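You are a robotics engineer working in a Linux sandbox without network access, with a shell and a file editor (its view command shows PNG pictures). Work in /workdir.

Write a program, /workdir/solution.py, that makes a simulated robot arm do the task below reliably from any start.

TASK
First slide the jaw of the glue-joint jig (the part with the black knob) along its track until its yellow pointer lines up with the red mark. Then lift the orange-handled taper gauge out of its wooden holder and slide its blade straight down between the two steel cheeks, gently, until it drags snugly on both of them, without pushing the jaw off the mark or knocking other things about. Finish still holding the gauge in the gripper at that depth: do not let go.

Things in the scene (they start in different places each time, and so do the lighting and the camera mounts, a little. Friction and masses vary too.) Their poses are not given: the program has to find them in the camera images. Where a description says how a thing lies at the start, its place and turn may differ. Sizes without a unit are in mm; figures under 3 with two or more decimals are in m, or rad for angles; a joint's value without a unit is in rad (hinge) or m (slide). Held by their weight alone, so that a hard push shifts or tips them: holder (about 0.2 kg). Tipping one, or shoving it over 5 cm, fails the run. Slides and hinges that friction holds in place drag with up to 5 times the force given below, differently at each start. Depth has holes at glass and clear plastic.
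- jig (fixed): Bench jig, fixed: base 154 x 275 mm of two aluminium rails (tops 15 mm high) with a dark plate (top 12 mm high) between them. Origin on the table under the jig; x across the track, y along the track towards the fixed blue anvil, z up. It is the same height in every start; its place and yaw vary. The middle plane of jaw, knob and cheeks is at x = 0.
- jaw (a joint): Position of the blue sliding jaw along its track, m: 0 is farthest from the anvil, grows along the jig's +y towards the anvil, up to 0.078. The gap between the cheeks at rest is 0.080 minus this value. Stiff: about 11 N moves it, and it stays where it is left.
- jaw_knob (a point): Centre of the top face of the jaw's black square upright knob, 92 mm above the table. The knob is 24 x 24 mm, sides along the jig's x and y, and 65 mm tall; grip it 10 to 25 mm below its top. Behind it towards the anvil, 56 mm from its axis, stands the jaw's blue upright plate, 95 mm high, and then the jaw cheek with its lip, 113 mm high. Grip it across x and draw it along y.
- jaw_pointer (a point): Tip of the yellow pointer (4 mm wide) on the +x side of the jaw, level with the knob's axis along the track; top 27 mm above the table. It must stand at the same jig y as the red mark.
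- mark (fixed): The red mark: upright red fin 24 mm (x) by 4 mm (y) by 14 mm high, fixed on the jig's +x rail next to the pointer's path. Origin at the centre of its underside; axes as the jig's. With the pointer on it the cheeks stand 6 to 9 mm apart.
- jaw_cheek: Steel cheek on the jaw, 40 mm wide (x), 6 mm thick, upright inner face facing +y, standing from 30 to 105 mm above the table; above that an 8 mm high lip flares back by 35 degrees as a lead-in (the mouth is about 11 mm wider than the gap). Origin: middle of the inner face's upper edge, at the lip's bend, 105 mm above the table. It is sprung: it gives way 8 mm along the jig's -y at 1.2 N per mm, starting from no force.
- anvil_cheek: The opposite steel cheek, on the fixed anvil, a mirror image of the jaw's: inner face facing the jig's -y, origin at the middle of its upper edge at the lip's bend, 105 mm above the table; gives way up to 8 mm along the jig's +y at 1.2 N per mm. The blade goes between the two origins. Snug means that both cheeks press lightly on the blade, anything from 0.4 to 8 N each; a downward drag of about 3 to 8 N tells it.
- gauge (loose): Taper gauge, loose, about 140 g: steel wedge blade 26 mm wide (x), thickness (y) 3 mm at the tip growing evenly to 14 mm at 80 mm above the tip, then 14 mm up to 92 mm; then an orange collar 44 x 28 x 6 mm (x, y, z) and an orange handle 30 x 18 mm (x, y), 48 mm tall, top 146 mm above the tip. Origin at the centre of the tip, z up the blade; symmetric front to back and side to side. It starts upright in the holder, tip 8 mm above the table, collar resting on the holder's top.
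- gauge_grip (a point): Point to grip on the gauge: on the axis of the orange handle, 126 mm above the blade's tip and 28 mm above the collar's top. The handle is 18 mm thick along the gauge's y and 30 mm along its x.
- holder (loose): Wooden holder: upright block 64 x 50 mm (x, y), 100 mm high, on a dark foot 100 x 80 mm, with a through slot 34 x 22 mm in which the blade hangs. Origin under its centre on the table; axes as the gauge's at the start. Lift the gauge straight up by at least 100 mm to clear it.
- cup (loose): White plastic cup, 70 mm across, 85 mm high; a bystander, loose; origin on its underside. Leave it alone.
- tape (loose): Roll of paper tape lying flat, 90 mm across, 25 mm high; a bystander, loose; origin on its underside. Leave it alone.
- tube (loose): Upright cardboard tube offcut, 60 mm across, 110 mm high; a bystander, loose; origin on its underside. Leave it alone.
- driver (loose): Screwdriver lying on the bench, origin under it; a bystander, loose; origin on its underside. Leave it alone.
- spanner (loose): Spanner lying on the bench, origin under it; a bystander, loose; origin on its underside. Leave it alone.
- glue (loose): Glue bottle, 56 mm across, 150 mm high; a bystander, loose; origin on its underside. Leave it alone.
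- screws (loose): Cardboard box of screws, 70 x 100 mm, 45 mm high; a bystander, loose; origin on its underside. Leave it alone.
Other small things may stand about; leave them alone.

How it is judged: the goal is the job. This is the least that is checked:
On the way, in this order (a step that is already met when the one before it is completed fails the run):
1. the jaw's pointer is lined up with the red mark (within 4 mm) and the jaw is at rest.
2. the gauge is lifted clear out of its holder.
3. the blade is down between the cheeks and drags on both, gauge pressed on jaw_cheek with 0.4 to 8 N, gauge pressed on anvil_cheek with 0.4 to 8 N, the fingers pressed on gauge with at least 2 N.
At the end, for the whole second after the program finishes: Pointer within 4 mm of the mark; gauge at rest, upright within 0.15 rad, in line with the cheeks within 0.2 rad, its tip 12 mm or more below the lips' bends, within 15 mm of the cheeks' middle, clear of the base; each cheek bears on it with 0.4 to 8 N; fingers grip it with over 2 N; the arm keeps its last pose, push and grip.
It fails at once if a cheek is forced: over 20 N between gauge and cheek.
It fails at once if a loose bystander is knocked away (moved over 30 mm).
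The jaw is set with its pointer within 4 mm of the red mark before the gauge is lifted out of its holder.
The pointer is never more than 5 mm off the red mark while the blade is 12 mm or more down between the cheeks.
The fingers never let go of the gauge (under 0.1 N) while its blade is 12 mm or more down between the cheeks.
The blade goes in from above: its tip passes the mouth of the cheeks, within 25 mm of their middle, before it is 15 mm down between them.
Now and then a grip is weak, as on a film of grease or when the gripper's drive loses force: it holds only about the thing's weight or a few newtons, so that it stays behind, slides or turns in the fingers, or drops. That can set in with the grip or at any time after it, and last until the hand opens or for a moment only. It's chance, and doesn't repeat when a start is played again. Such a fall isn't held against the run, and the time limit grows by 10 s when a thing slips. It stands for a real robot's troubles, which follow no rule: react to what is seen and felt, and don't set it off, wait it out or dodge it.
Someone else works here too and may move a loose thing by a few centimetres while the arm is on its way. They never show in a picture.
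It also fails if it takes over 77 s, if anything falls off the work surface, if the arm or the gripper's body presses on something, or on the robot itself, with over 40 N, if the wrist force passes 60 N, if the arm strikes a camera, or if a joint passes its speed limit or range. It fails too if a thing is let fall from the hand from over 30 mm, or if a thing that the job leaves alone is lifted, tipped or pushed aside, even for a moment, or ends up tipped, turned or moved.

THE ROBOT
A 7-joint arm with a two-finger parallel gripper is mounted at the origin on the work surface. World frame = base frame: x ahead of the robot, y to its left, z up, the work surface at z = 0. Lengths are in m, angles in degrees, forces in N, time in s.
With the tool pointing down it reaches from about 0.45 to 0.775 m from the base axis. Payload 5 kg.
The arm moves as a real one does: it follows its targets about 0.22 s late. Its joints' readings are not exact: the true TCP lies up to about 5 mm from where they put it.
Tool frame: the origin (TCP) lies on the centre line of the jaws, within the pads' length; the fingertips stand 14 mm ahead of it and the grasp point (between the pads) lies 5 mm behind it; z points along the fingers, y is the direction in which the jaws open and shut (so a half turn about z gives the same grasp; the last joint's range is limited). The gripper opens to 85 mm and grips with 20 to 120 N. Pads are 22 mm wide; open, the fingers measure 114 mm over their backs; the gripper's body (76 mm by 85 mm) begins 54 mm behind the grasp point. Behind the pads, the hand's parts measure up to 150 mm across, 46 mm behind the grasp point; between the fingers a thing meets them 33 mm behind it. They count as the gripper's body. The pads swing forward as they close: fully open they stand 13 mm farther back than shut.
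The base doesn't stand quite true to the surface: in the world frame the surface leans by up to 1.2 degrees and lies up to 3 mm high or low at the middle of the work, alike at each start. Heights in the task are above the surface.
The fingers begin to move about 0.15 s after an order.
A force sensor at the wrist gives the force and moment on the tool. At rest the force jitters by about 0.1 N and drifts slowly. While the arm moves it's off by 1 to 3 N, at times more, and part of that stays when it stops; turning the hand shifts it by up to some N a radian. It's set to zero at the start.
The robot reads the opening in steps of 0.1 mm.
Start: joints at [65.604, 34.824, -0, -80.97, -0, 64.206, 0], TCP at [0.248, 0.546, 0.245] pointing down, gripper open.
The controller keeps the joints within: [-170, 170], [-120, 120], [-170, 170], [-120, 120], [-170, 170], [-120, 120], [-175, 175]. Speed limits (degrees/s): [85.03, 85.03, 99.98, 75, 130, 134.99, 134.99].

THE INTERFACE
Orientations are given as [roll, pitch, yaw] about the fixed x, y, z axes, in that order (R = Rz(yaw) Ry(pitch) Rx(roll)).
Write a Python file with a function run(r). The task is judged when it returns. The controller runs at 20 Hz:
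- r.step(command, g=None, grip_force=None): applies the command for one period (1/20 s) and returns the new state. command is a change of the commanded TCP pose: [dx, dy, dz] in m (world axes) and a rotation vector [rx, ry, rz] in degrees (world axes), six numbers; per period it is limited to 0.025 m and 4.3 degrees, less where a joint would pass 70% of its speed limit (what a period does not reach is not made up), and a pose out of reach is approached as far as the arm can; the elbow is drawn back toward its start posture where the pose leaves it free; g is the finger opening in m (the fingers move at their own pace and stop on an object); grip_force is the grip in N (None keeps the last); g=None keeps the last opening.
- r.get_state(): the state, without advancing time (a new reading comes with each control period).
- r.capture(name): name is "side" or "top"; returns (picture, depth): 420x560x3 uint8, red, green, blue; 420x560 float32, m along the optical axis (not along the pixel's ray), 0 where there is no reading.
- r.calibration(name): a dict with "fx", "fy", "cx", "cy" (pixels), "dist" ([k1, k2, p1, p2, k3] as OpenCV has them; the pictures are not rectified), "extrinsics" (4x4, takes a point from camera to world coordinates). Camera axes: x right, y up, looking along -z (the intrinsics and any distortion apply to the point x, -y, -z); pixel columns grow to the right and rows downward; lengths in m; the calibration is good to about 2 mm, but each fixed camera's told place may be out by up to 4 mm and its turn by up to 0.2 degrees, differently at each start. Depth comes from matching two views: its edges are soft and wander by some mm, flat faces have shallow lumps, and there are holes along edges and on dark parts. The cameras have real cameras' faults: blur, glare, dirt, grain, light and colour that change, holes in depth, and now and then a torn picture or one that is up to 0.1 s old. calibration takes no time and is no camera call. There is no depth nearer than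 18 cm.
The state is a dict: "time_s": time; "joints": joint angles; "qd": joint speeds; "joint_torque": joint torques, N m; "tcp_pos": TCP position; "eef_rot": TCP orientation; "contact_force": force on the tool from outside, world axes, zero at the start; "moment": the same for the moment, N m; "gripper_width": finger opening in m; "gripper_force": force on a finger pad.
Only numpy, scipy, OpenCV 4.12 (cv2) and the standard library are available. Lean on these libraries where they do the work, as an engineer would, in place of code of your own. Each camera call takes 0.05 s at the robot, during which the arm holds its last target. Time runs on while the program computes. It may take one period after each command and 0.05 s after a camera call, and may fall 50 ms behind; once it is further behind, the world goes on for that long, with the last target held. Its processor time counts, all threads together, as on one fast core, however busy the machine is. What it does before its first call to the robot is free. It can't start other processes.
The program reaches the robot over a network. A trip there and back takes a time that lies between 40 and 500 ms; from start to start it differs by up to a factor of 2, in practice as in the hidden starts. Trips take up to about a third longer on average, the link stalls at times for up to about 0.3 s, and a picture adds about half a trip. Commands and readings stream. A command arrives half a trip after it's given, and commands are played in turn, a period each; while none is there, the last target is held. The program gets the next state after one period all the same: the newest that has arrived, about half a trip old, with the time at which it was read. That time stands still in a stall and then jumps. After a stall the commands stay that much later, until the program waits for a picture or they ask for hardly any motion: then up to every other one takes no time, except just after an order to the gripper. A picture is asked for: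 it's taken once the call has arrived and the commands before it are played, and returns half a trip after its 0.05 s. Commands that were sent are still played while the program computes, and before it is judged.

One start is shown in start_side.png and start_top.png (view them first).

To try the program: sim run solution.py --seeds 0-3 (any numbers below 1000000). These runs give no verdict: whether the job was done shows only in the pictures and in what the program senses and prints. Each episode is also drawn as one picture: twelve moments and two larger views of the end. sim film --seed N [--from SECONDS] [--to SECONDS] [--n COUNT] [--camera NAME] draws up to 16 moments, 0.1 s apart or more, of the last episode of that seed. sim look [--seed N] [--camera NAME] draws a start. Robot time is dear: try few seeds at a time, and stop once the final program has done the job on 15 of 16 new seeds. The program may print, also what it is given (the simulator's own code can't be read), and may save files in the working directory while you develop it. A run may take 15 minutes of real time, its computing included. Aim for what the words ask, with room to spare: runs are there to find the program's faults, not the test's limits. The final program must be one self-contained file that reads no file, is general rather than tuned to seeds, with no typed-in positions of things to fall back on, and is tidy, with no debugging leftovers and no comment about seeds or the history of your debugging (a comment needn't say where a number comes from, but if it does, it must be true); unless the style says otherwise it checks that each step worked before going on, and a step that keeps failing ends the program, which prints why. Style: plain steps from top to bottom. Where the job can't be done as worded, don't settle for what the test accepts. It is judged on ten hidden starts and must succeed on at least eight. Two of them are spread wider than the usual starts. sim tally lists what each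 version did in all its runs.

View /workdir/start_side.png

View /workdir/start_top.png

```bash
cd /workdir; ls -la; sim --help; sim run --help; sim look --help; sim film --help; nproc; python3 -V; python3 -c "import matplotlib"
```

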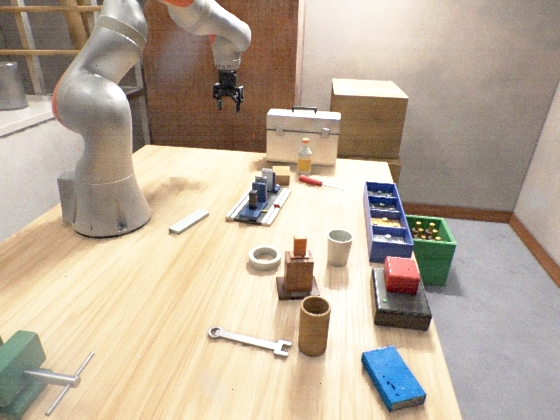

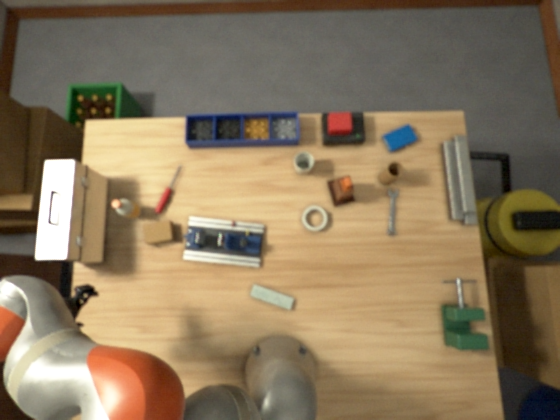

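```text
total 656
drwxr-xr-x  3 agent agent   4096 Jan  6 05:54 .
drwxr-xr-x 23 root  root    4096 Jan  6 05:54 ..
drwxr-xr-x  2 agent agent   4096 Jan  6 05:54 pics
-rw-r--r--  1 agent agent 384015 Jan  1  1970 start_side.png
-rw-r--r--  1 agent agent 274347 Jan  1  1970 start_top.png
usage: sim [-h] {run,look,film,tally} ...

positional arguments:
  {run,look,film,tally}

options:
  -h, --help            show this help message and exit
usage: sim run [-h] [--seeds SEEDS] [--film] program

positional arguments:
  program

options:
  -h, --help     show this help message and exit
  --seeds SEEDS
  --film
usage: sim look [-h] [--seed SEED] [--camera CAMERA]

options:
  -h, --help       show this help message and exit
  --seed SEED
  --camera CAMERA
usage: sim film [-h] [--seed SEED] [--from START] [--to STOP] [--n N]
                [--camera CAMERA]

options:
  -h, --help       show this help message and exit
  --seed SEED
  --from START
  --to STOP
  --n N
  --camera CAMERA
4
Python 3.13.15
Traceback (most recent call last):
  File "<string>", line 1, in <module>
    import matplotlib
ModuleNotFoundError: No module named 'matplotlib'
```

```bash
cd /workdir; mkdir -p dev data; cat > dev/grab.py <<'E'
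import numpy as np, pickle, time
def run(r):
    s=r.get_state(); print(s)
    d={'state':s,'cal':{n:r.calibration(n) for n in('side','top')},'side':[],'top':[]}
    print(d['cal'])
    for i in range(6):
        for n in('side','top'):
            d[n].append(r.capture(n)); print(r.get_state()['time_s'],end=' ')
    import os
    k=len([f for f in os.listdir('/workdir/data')])
    pickle.dump(d,open('/workdir/data/g_%d_%d.pkl'%(k,int(d['cal']['top']['extrinsics'][0][3]*1e5)),'wb'))
E
time sim run dev/grab.py --seeds 0-0; ls data pics
```

```text
seed 0: ran (2.77 s)
  peaks (forces smoothed over 0.04 s; joint_speed as a share of its limit): {'wrist_N': 0.04, 'joint_speed': 0.0}
  printed:
    {'time_s': 0.0, 'joints': array([ 6.56035671e+01,  3.48243337e+01,  1.79179763e-04, -8.09703413e+01,
            3.21823294e-06,  6.42054629e+01,  1.80734485e-04]), 'qd': array([-0.06965351, -0.03739615, -0.07828679, -0.00118657,  0.05344037,
            0.12731816,  0.0111735 ]), 'joint_torque': array([ 7.62417514e-01, -5.77045267e+01, -1.47178553e-01,  2.40357331e+01,
           -6.13888796e-01, -2.05137495e-02,  1.31499807e-02]), 'tcp_pos': array([0.24782256, 0.54641647, 0.24532187]), 'eef_rot': array([-1.79999895e+02,  1.37919039e-04,  6.56035321e+01]), 'contact_force': array([0., 0., 0.]), 'moment': array([-0.00142449, -0.00092141, -0.00214265]), 'gripper_force': 0.0, 'gripper_width': 0.085426}
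    {'side': {'fx': 379.5575, 'fy': 379.12, 'cx': 279.01875, 'cy': 208.51999999999998, 'dist': array([-0.05472,  0.0615 ,  0.0004 ,  0.00075, -0.02051]), 'extrinsics': array([[ 0.98907315, -0.08033303,  0.12361599,  0.68291472],
           [ 0.14669235,  0.45274574, -0.87948999, -0.99862301],
           [ 0.01468548,  0.88801345,  0.4595829 ,  0.62650773],
           [ 0.        ,  0.        ,  0.        ,  1.        ]])}, 'top': {'fx': 343.5075, 'fy': 343.02625, 'cx': 278.00375, 'cy': 209.66625, 'dist': array([-0.05533,  0.06123, -0.00026,  0.00124, -0.02078]), 'extrinsics': array([[-0.00595279,  0.98326567, -0.18208016,  0.33077545],
           [-0.99979481, -0.00232651,  0.02012296,  0.02388133],
           [ 0.0193626 ,  0.18216258,  0.98307776,  1.22386793],
           [ 0.        ,  0.        ,  0.        ,  1.        ]])}}
    0.0917 0.2083 0.3583 0.4833 0.6 0.7167 0.8667 0.975 1.0917 1.2167 1.3333 1.45 
1 run
data:
g_0_33077.pkl

pics:

real	0m15.470s
user	0m0.043s
sys	0m0.008s
```

```bash
cd /workdir; time sim run dev/grab.py --seeds 1-7 | grep -v -e "^    " ; ls data pics; sim tally
```

```text
seed 1: ran (2.69 s)
  peaks (forces smoothed over 0.04 s; joint_speed as a share of its limit): {'wrist_N': 0.04, 'joint_speed': 0.0}
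  printed:
seed 2: ran (2.93 s)
  peaks (forces smoothed over 0.04 s; joint_speed as a share of its limit): {'wrist_N': 0.04, 'joint_speed': 0.0}
  printed:
seed 3: ran (3.06 s)
  peaks (forces smoothed over 0.04 s; joint_speed as a share of its limit): {'wrist_N': 0.04, 'joint_speed': 0.0}
  printed:
seed 4: ran (2.77 s)
  peaks (forces smoothed over 0.04 s; joint_speed as a share of its limit): {'wrist_N': 0.04, 'joint_speed': 0.0}
  printed:
seed 5: ran (2.83 s)
  peaks (forces smoothed over 0.04 s; joint_speed as a share of its limit): {'wrist_N': 0.04, 'joint_speed': 0.0}
  printed:
seed 6: ran (3.04 s)
  peaks (forces smoothed over 0.04 s; joint_speed as a share of its limit): {'wrist_N': 0.04, 'joint_speed': 0.0}
  printed:
seed 7: ran (2.78 s)
  peaks (forces smoothed over 0.04 s; joint_speed as a share of its limit): {'wrist_N': 0.04, 'joint_speed': 0.0}
  printed:
7 run
data:
g_0_33077.pkl
g_1_31620.pkl
g_2_33849.pkl
g_3_32524.pkl
g_4_31558.pkl
g_5_35260.pkl
g_6_32456.pkl
g_7_31300.pkl

pics:
version 1, dev/grab.py: 8 runs, on seeds 0-7; peak wrist force 0 N, highest fall 0 mm, largest shift of a thing to be left alone 0 mm
The program as it stands hasn't run.

real	0m37.213s
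user	0m0.020s
sys	0m0.032s
```

```bash
cd /workdir; cat > dev/v1.py <<'E'
import pickle,glob,cv2,numpy as np
fs=sorted(glob.glob('data/g_*'))
for n in('side','top'):
    ims=[pickle.load(open(f,'rb'))[n][0][0][:,:,::-1] for f in fs]
    cv2.imwrite(f'pics/all_{n}.png',np.vstack([np.hstack(ims[0:3]),np.hstack(ims[3:6]),np.hstack(ims[6:8]+[ims[0]*0])]))
E
python3 dev/v1.py
```

View /workdir/pics/all_side.png

View /workdir/pics/all_top.png

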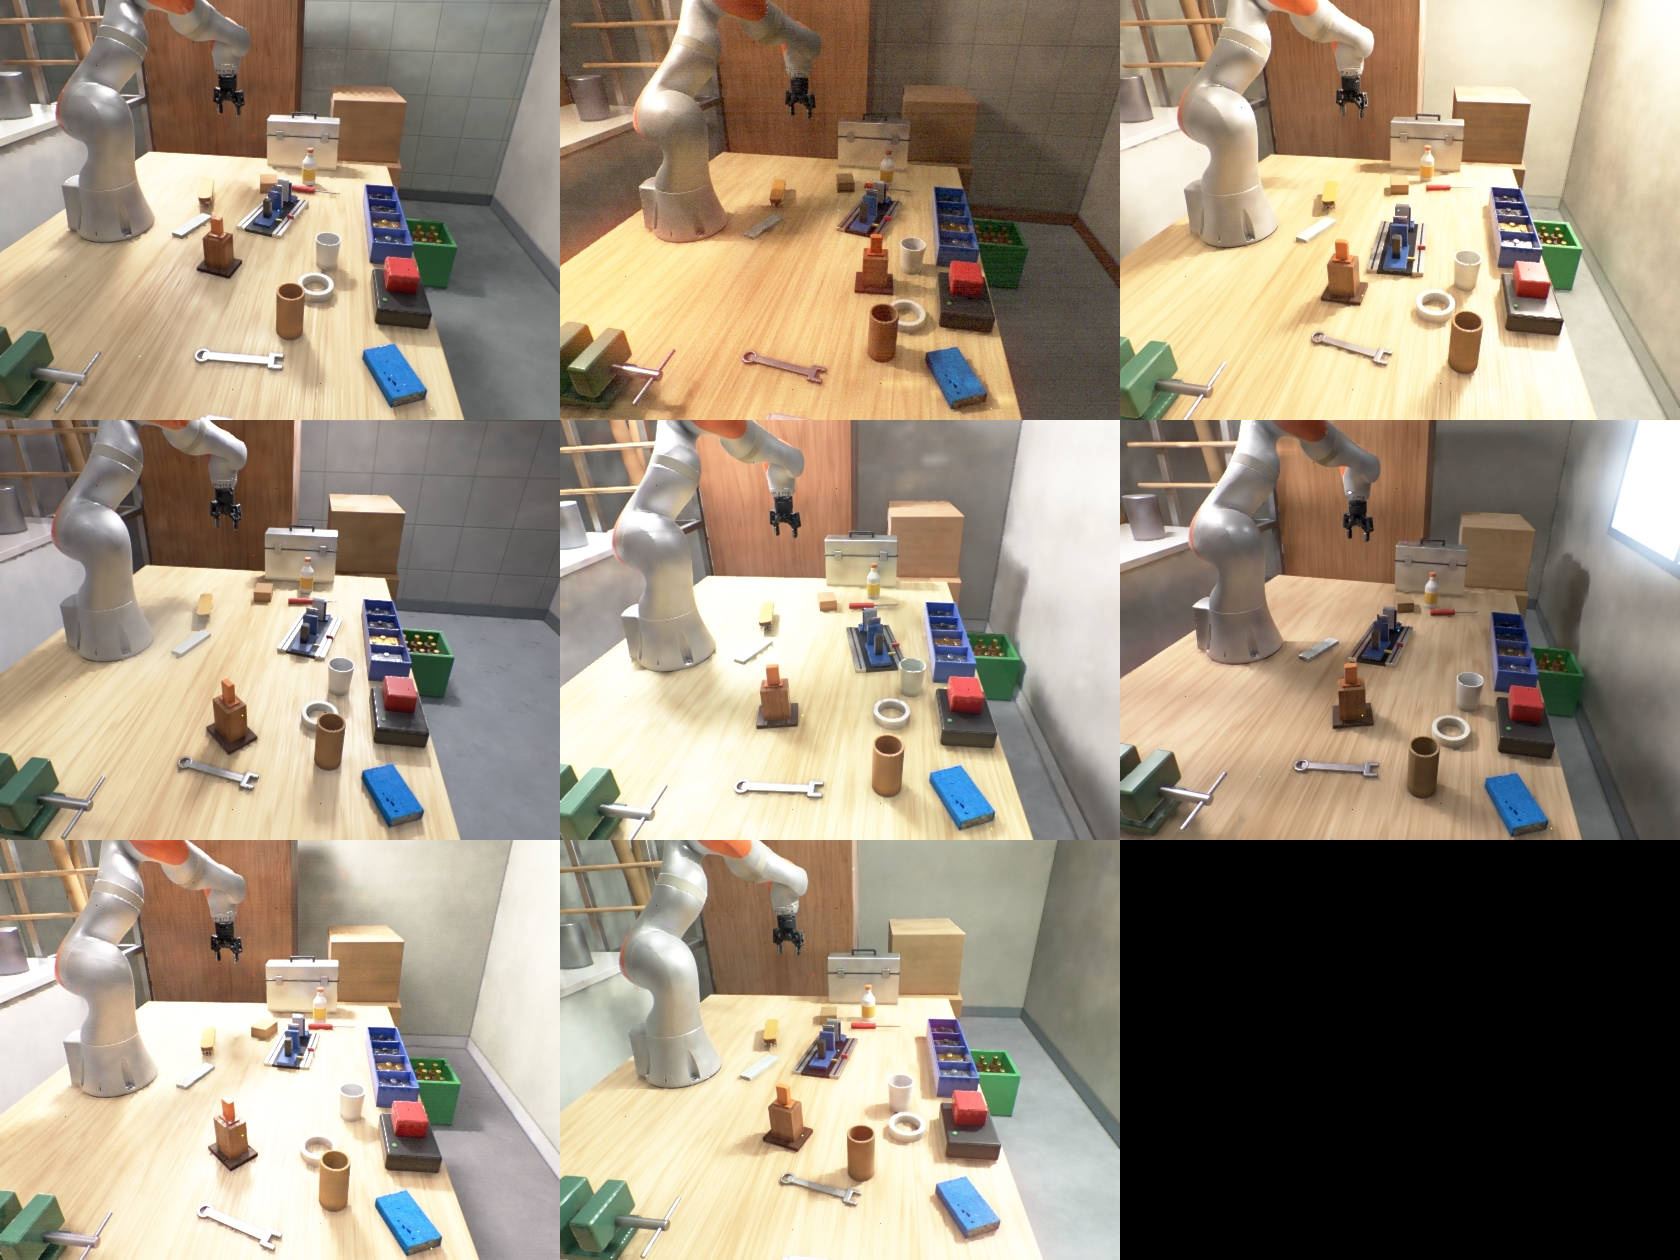

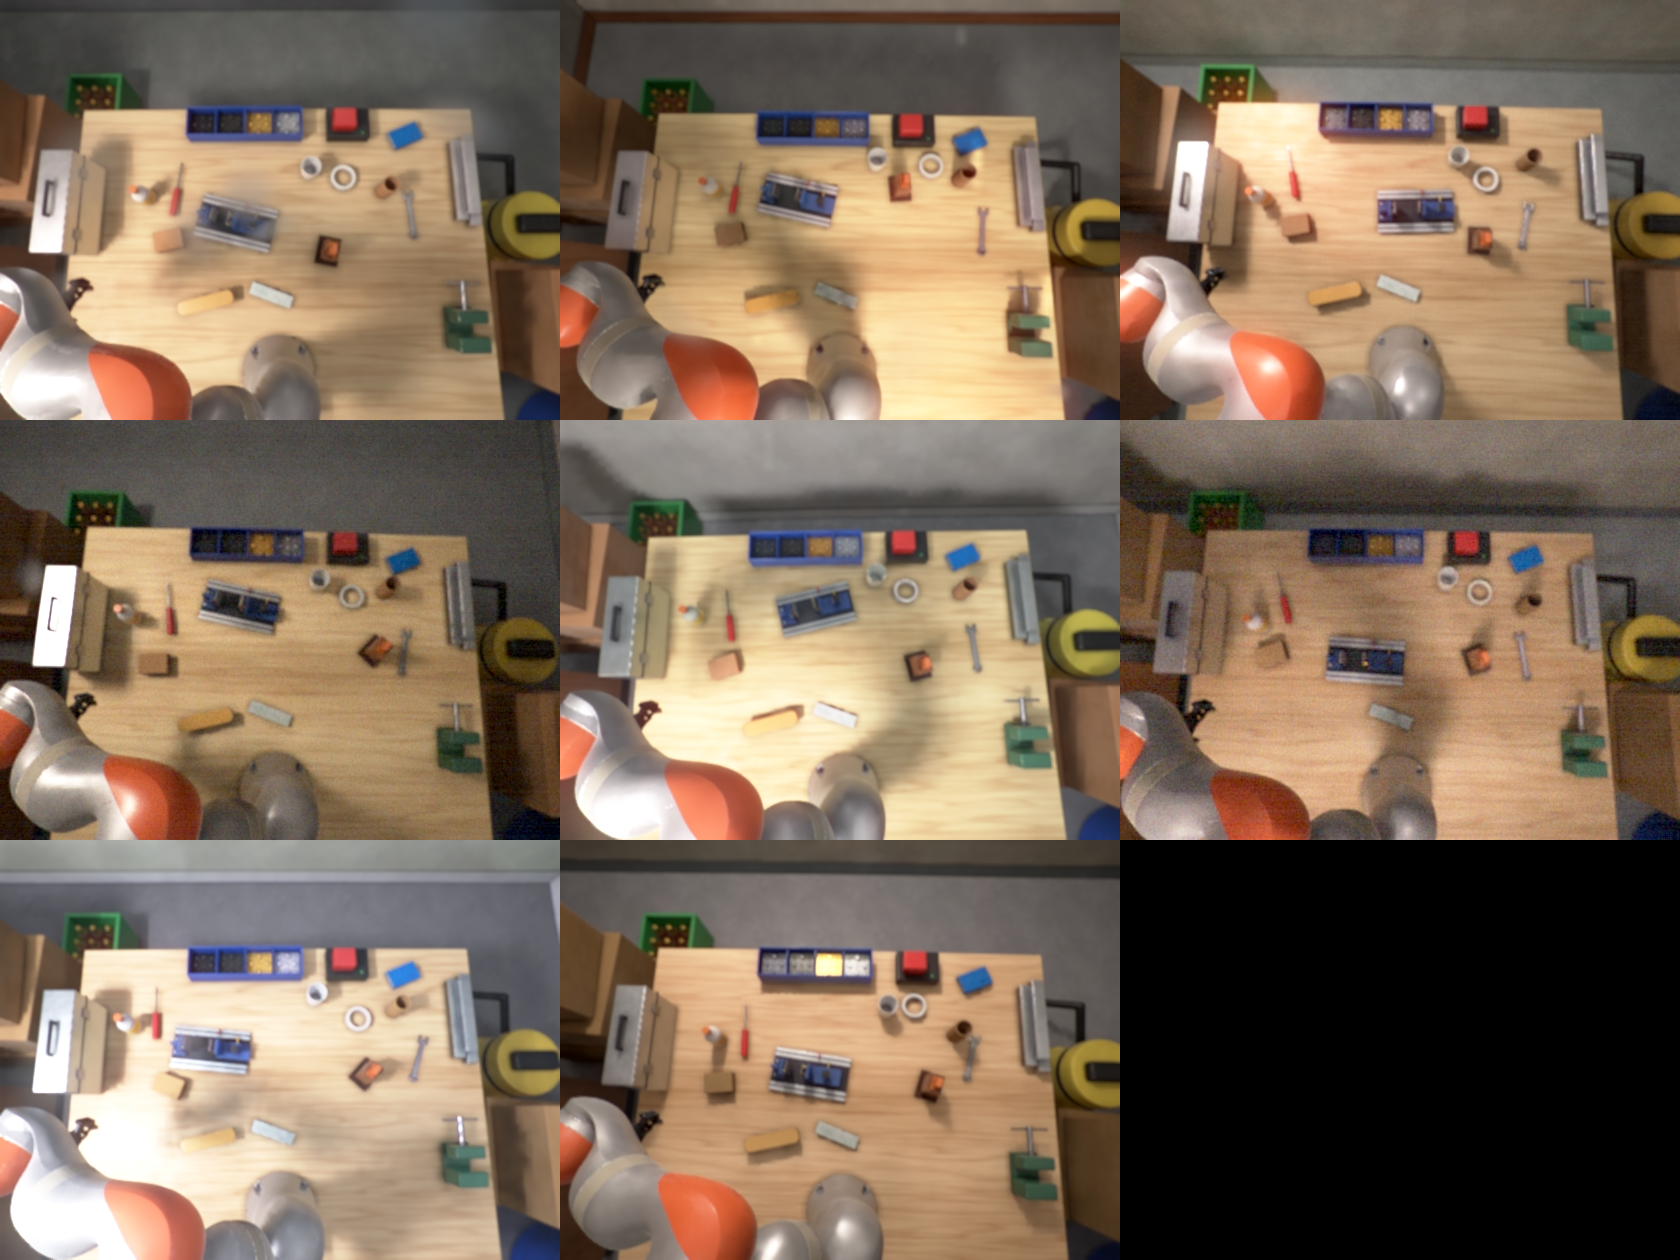

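```bash
cd /workdir; cat > dev/v2.py <<'E'
import pickle,glob,cv2,numpy as np
fs=sorted(glob.glob('data/g_*'))
J={'side':[(272,208),(308,208),(277,240),(310,210),(313,220),(266,215),(293,205),(266,210)],'top':[(237,222),(238,198),(296,212),(240,186),(257,188),(246,241),(212,210),(250,234)]}
H={'side':[(218,248),(315,265),(223,272),(231,292),(216,277),(232,277),(231,292),(227,277)],'top':[(328,250),(340,186),(360,240),(376,230),(359,245),(357,238),(366,233),(370,246)]}
for nm,C,w in(('j',J,50),('h',H,42)):
  for n in('side','top'):
    ims=[];ds=[]
    for f,(u,v) in zip(fs,C[n]):
        d=pickle.load(open(f,'rb'))[n]
        im=np.mean([x[0] for x in d],0).astype(np.uint8)[v-w:v+w,u-w:u+w,::-1]
        ims.append(cv2.resize(im,(480,480),interpolation=cv2.INTER_CUBIC))
    cv2.imwrite(f'pics/{nm}_{n}.png',np.vstack([np.hstack(ims[:4]),np.hstack(ims[4:])]))
E
python3 dev/v2.py
```

View /workdir/pics/j_side.png

View /workdir/pics/j_top.png

View /workdir/pics/h_side.png

View /workdir/pics/h_top.png

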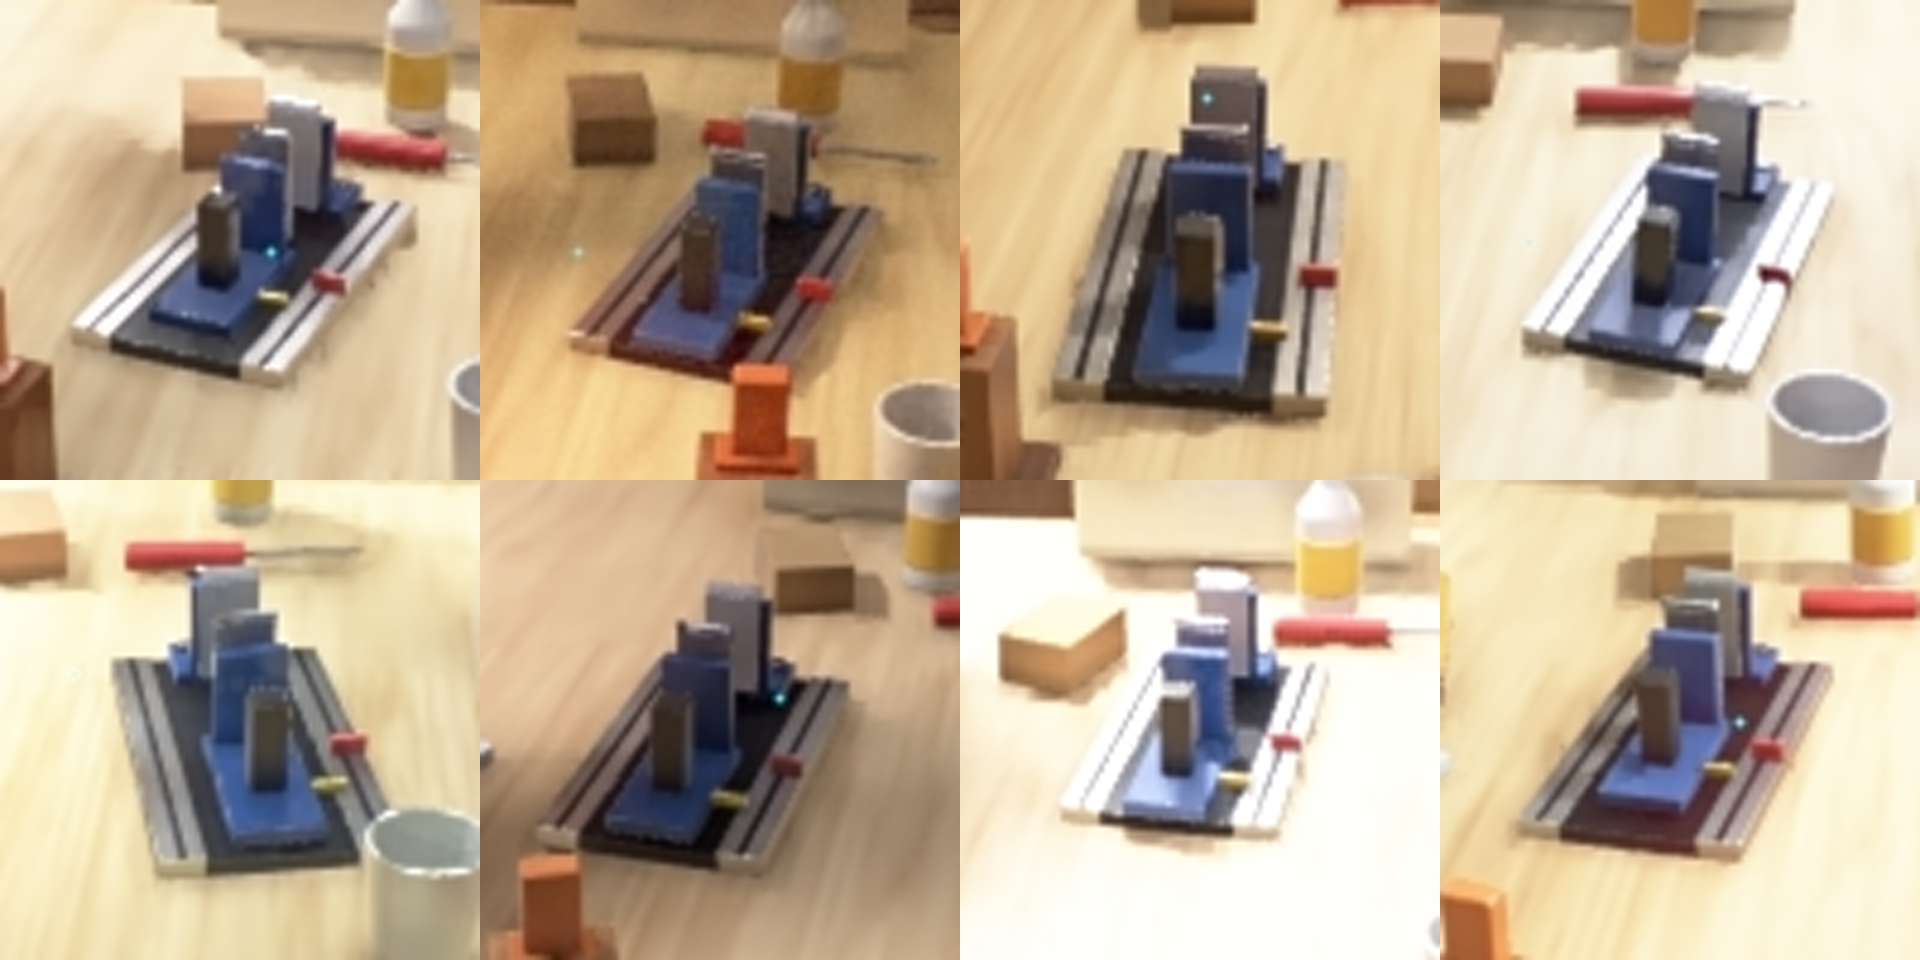

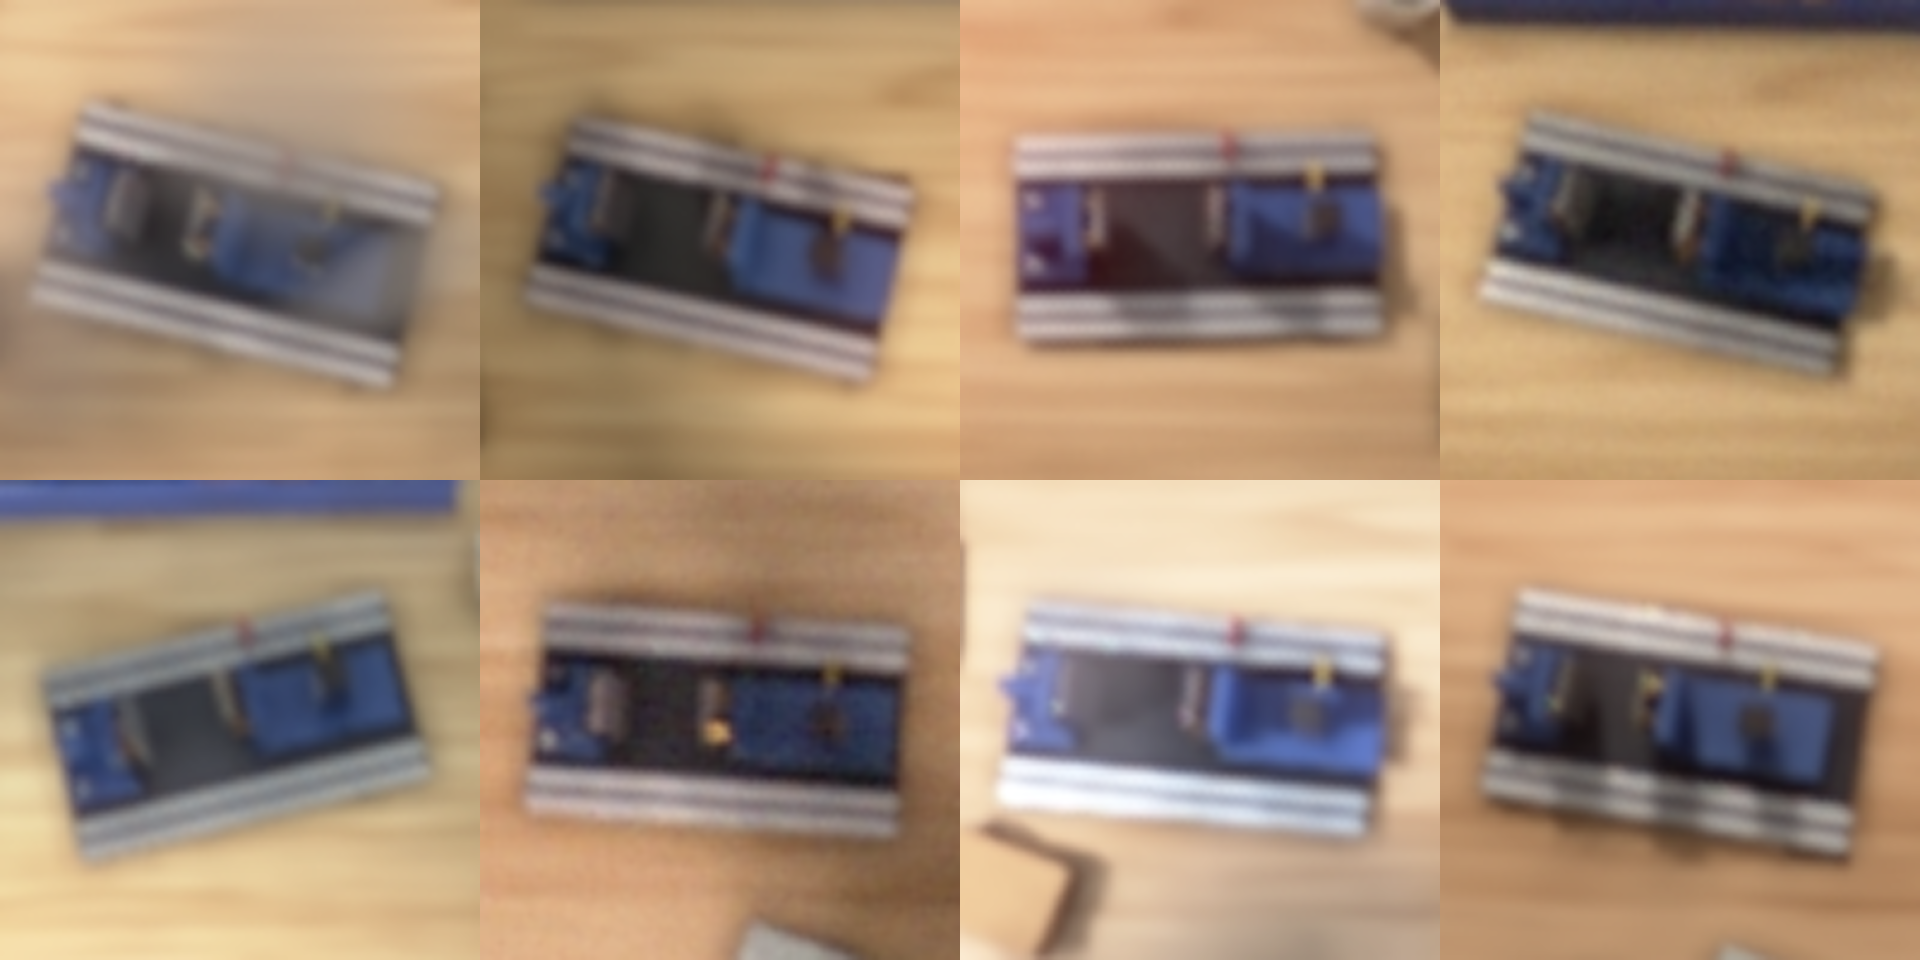

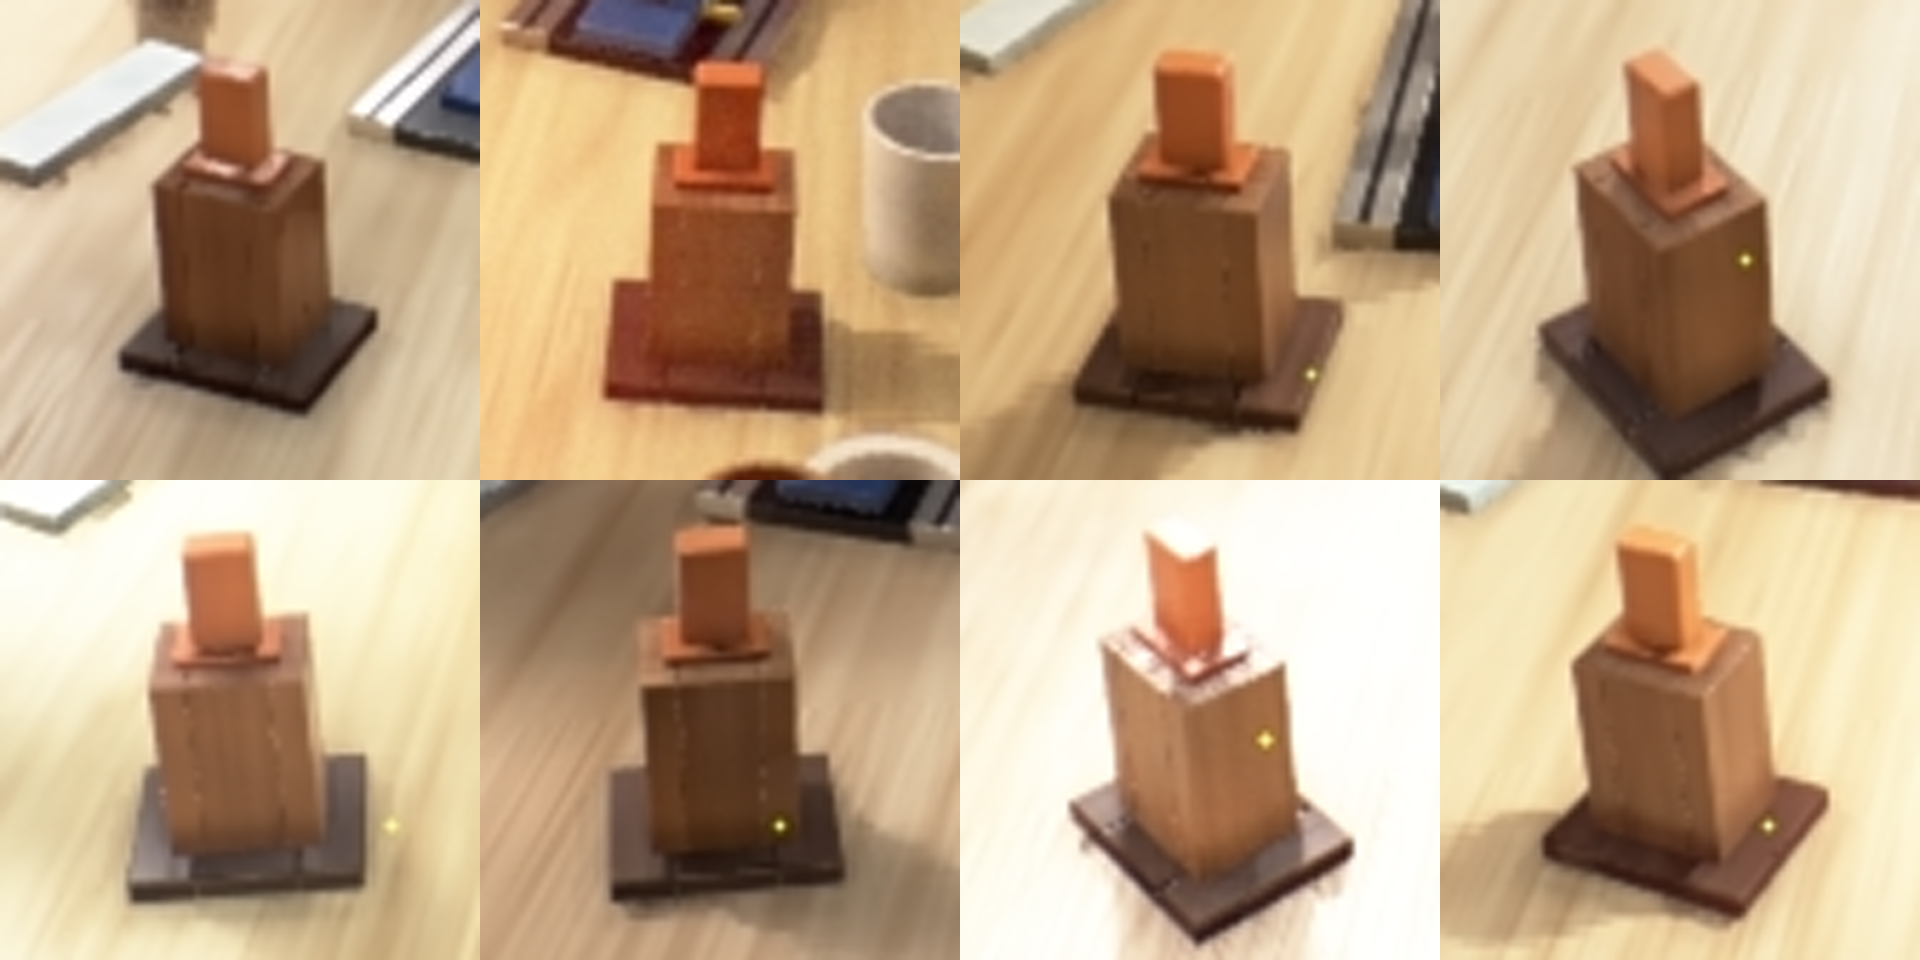

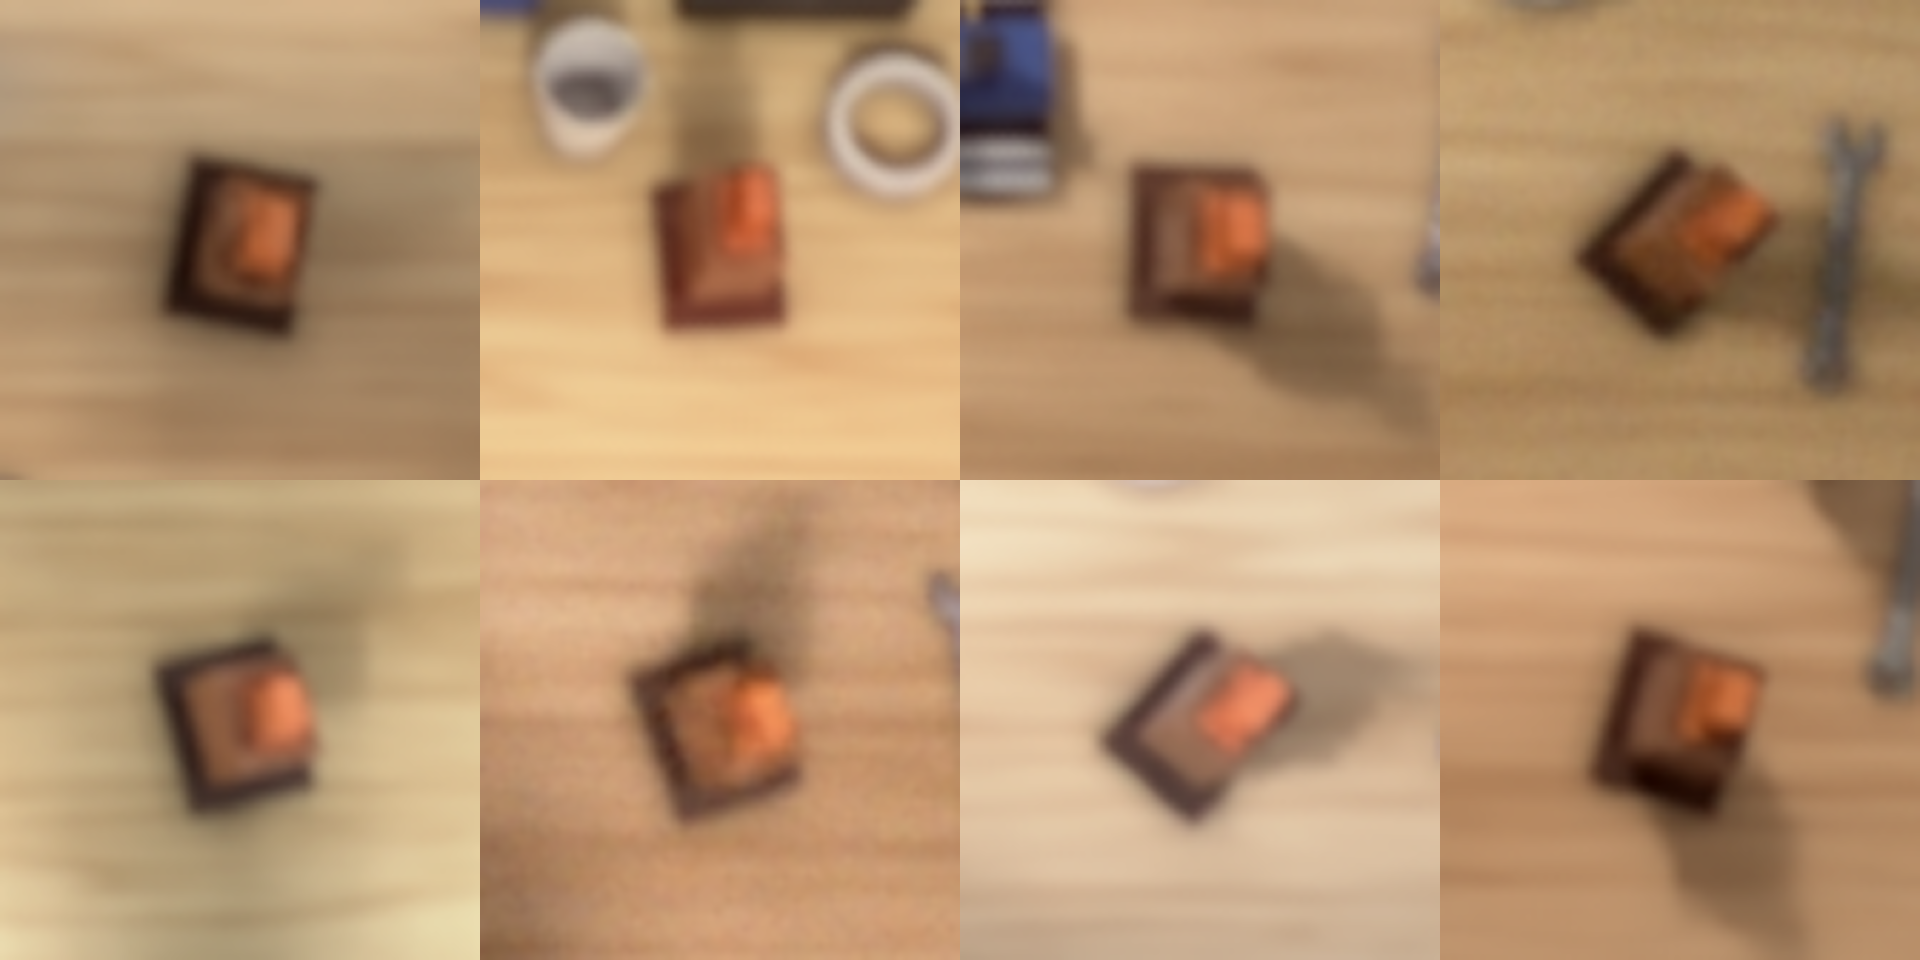

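```bash
cd /workdir; cat > dev/com.py <<'E'
import pickle,glob,cv2,numpy as np
fs=sorted(glob.glob('/workdir/data/g_*'),key=lambda f:int(f.split('_')[1]))
def rays(c):
    K=np.array([[c['fx'],0,c['cx']],[0,c['fy'],c['cy']],[0,0,1]])
    u,v=np.meshgrid(np.arange(560.),np.arange(420.))
    n=cv2.undistortPoints(np.stack([u,v],-1).reshape(-1,1,2),K,c['dist']).reshape(420,560,2)
    return np.stack([n[...,0],-n[...,1],-np.ones((420,560))],-1)@c['extrinsics'][:3,:3].T
def cloud(d,n):
    D=np.stack([x[1] for x in d[n]]);D[D==0]=np.nan
    D=np.nanmedian(D,0)
    return rays(d['cal'][n])*D[...,None]+d['cal'][n]['extrinsics'][:3,3]
J={'side':[(272,208),(308,208),(277,240),(310,210),(313,220),(266,215),(293,205),(266,210)],'top':[(237,222),(238,198),(296,212),(240,186),(257,188),(246,241),(212,210),(250,234)]}
H={'side':[(218,248),(315,265),(223,272),(231,292),(216,277),(232,277),(231,292),(227,277)],'top':[(328,250),(340,186),(360,240),(376,230),(359,245),(357,238),(366,233),(370,246)]}
E
cat > dev/v3.py <<'E'
from com import *
import warnings;warnings.simplefilter('ignore')
for nm,C,w in(('j',J,50),('h',H,42)):
  ims=[]
  for n in('side','top'):
    for f,(u,v) in list(zip(fs,C[n]))[:4]:
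        d=pickle.load(open(f,'rb'))
        P=cloud(d,n)[v-w:v+w,u-w:u+w]
        im=cv2.applyColorMap(np.clip((np.nan_to_num(P[...,2])+.02)/.18*255,0,255).astype(np.uint8),cv2.COLORMAP_TURBO);im[np.isnan(P[...,2])]=0
        ims.append(cv2.resize(im,(480,480),interpolation=cv2.INTER_NEAREST))
  cv2.imwrite(f'pics/{nm}_d.png',np.vstack([np.hstack(ims[:4]),np.hstack(ims[4:])]))
for f in fs:
    d=pickle.load(open(f,'rb'))
    for n in('side','top'):
        P=cloud(d,n).reshape(-1,3)
        P=P[(abs(P[:,2])<.025)&(P[:,0]>.25)&(P[:,0]<.8)&(abs(P[:,1])<.5)]
        A=np.c_[P[:,0]-.55,P[:,1],np.ones(len(P))];k=np.ones(len(P),bool)
        for t in(.01,.006,.004,.004,.004):
            c=np.linalg.lstsq(A[k],P[k,2],rcond=None)[0];k=abs(A@c-P[:,2])<t
        D=np.stack([x[1] for x in d[n]])[:,250:300,300:320]
        print(n,np.degrees(c[:2]).round(2),(c[2]*1e3).round(1),np.std((A@c-P[:,2])[k]).round(4),k.mean().round(2),np.median(D.std(0)).round(4),end=' | ')
    print()
E
python3 dev/v3.py
```

View /workdir/pics/j_d.png

View /workdir/pics/h_d.png

```text
side [ 0.18 -0.88] -0.7 0.0016 0.84 0.0026 | top [ 0.39 -0.92] 6.3 0.0017 0.85 0.0022 | 
side [ 0.31 -0.87] 0.8 0.0016 0.87 0.002 | top [ 0.37 -1.01] -4.0 0.0018 0.83 0.0023 | 
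side [ 0.45 -1.23] -3.2 0.0016 0.82 0.0026 | top [ 0.42 -1.15] 1.4 0.0017 0.85 0.0023 | 
side [ 0.56 -0.9 ] -2.2 0.0017 0.83 0.0027 | top [ 0.56 -1.03] 5.2 0.0018 0.84 0.0023 | 
side [ 0.23 -1.  ] -6.3 0.0016 0.82 0.0026 | top [ 0.35 -0.77] 1.1 0.0018 0.84 0.0023 | 
side [ 0.5  -1.03] -1.7 0.0016 0.82 0.0024 | top [ 0.46 -1.21] -3.1 0.0017 0.83 0.0023 | 
side [ 0.44 -0.87] 1.8 0.0016 0.87 0.0027 | top [ 0.42 -0.94] -8.7 0.0017 0.83 0.0023 | 
side [ 0.34 -1.02] -0.2 0.0016 0.84 0.0027 | top [ 0.54 -1.05] -7.0 0.0018 0.82 0.0023 |
```

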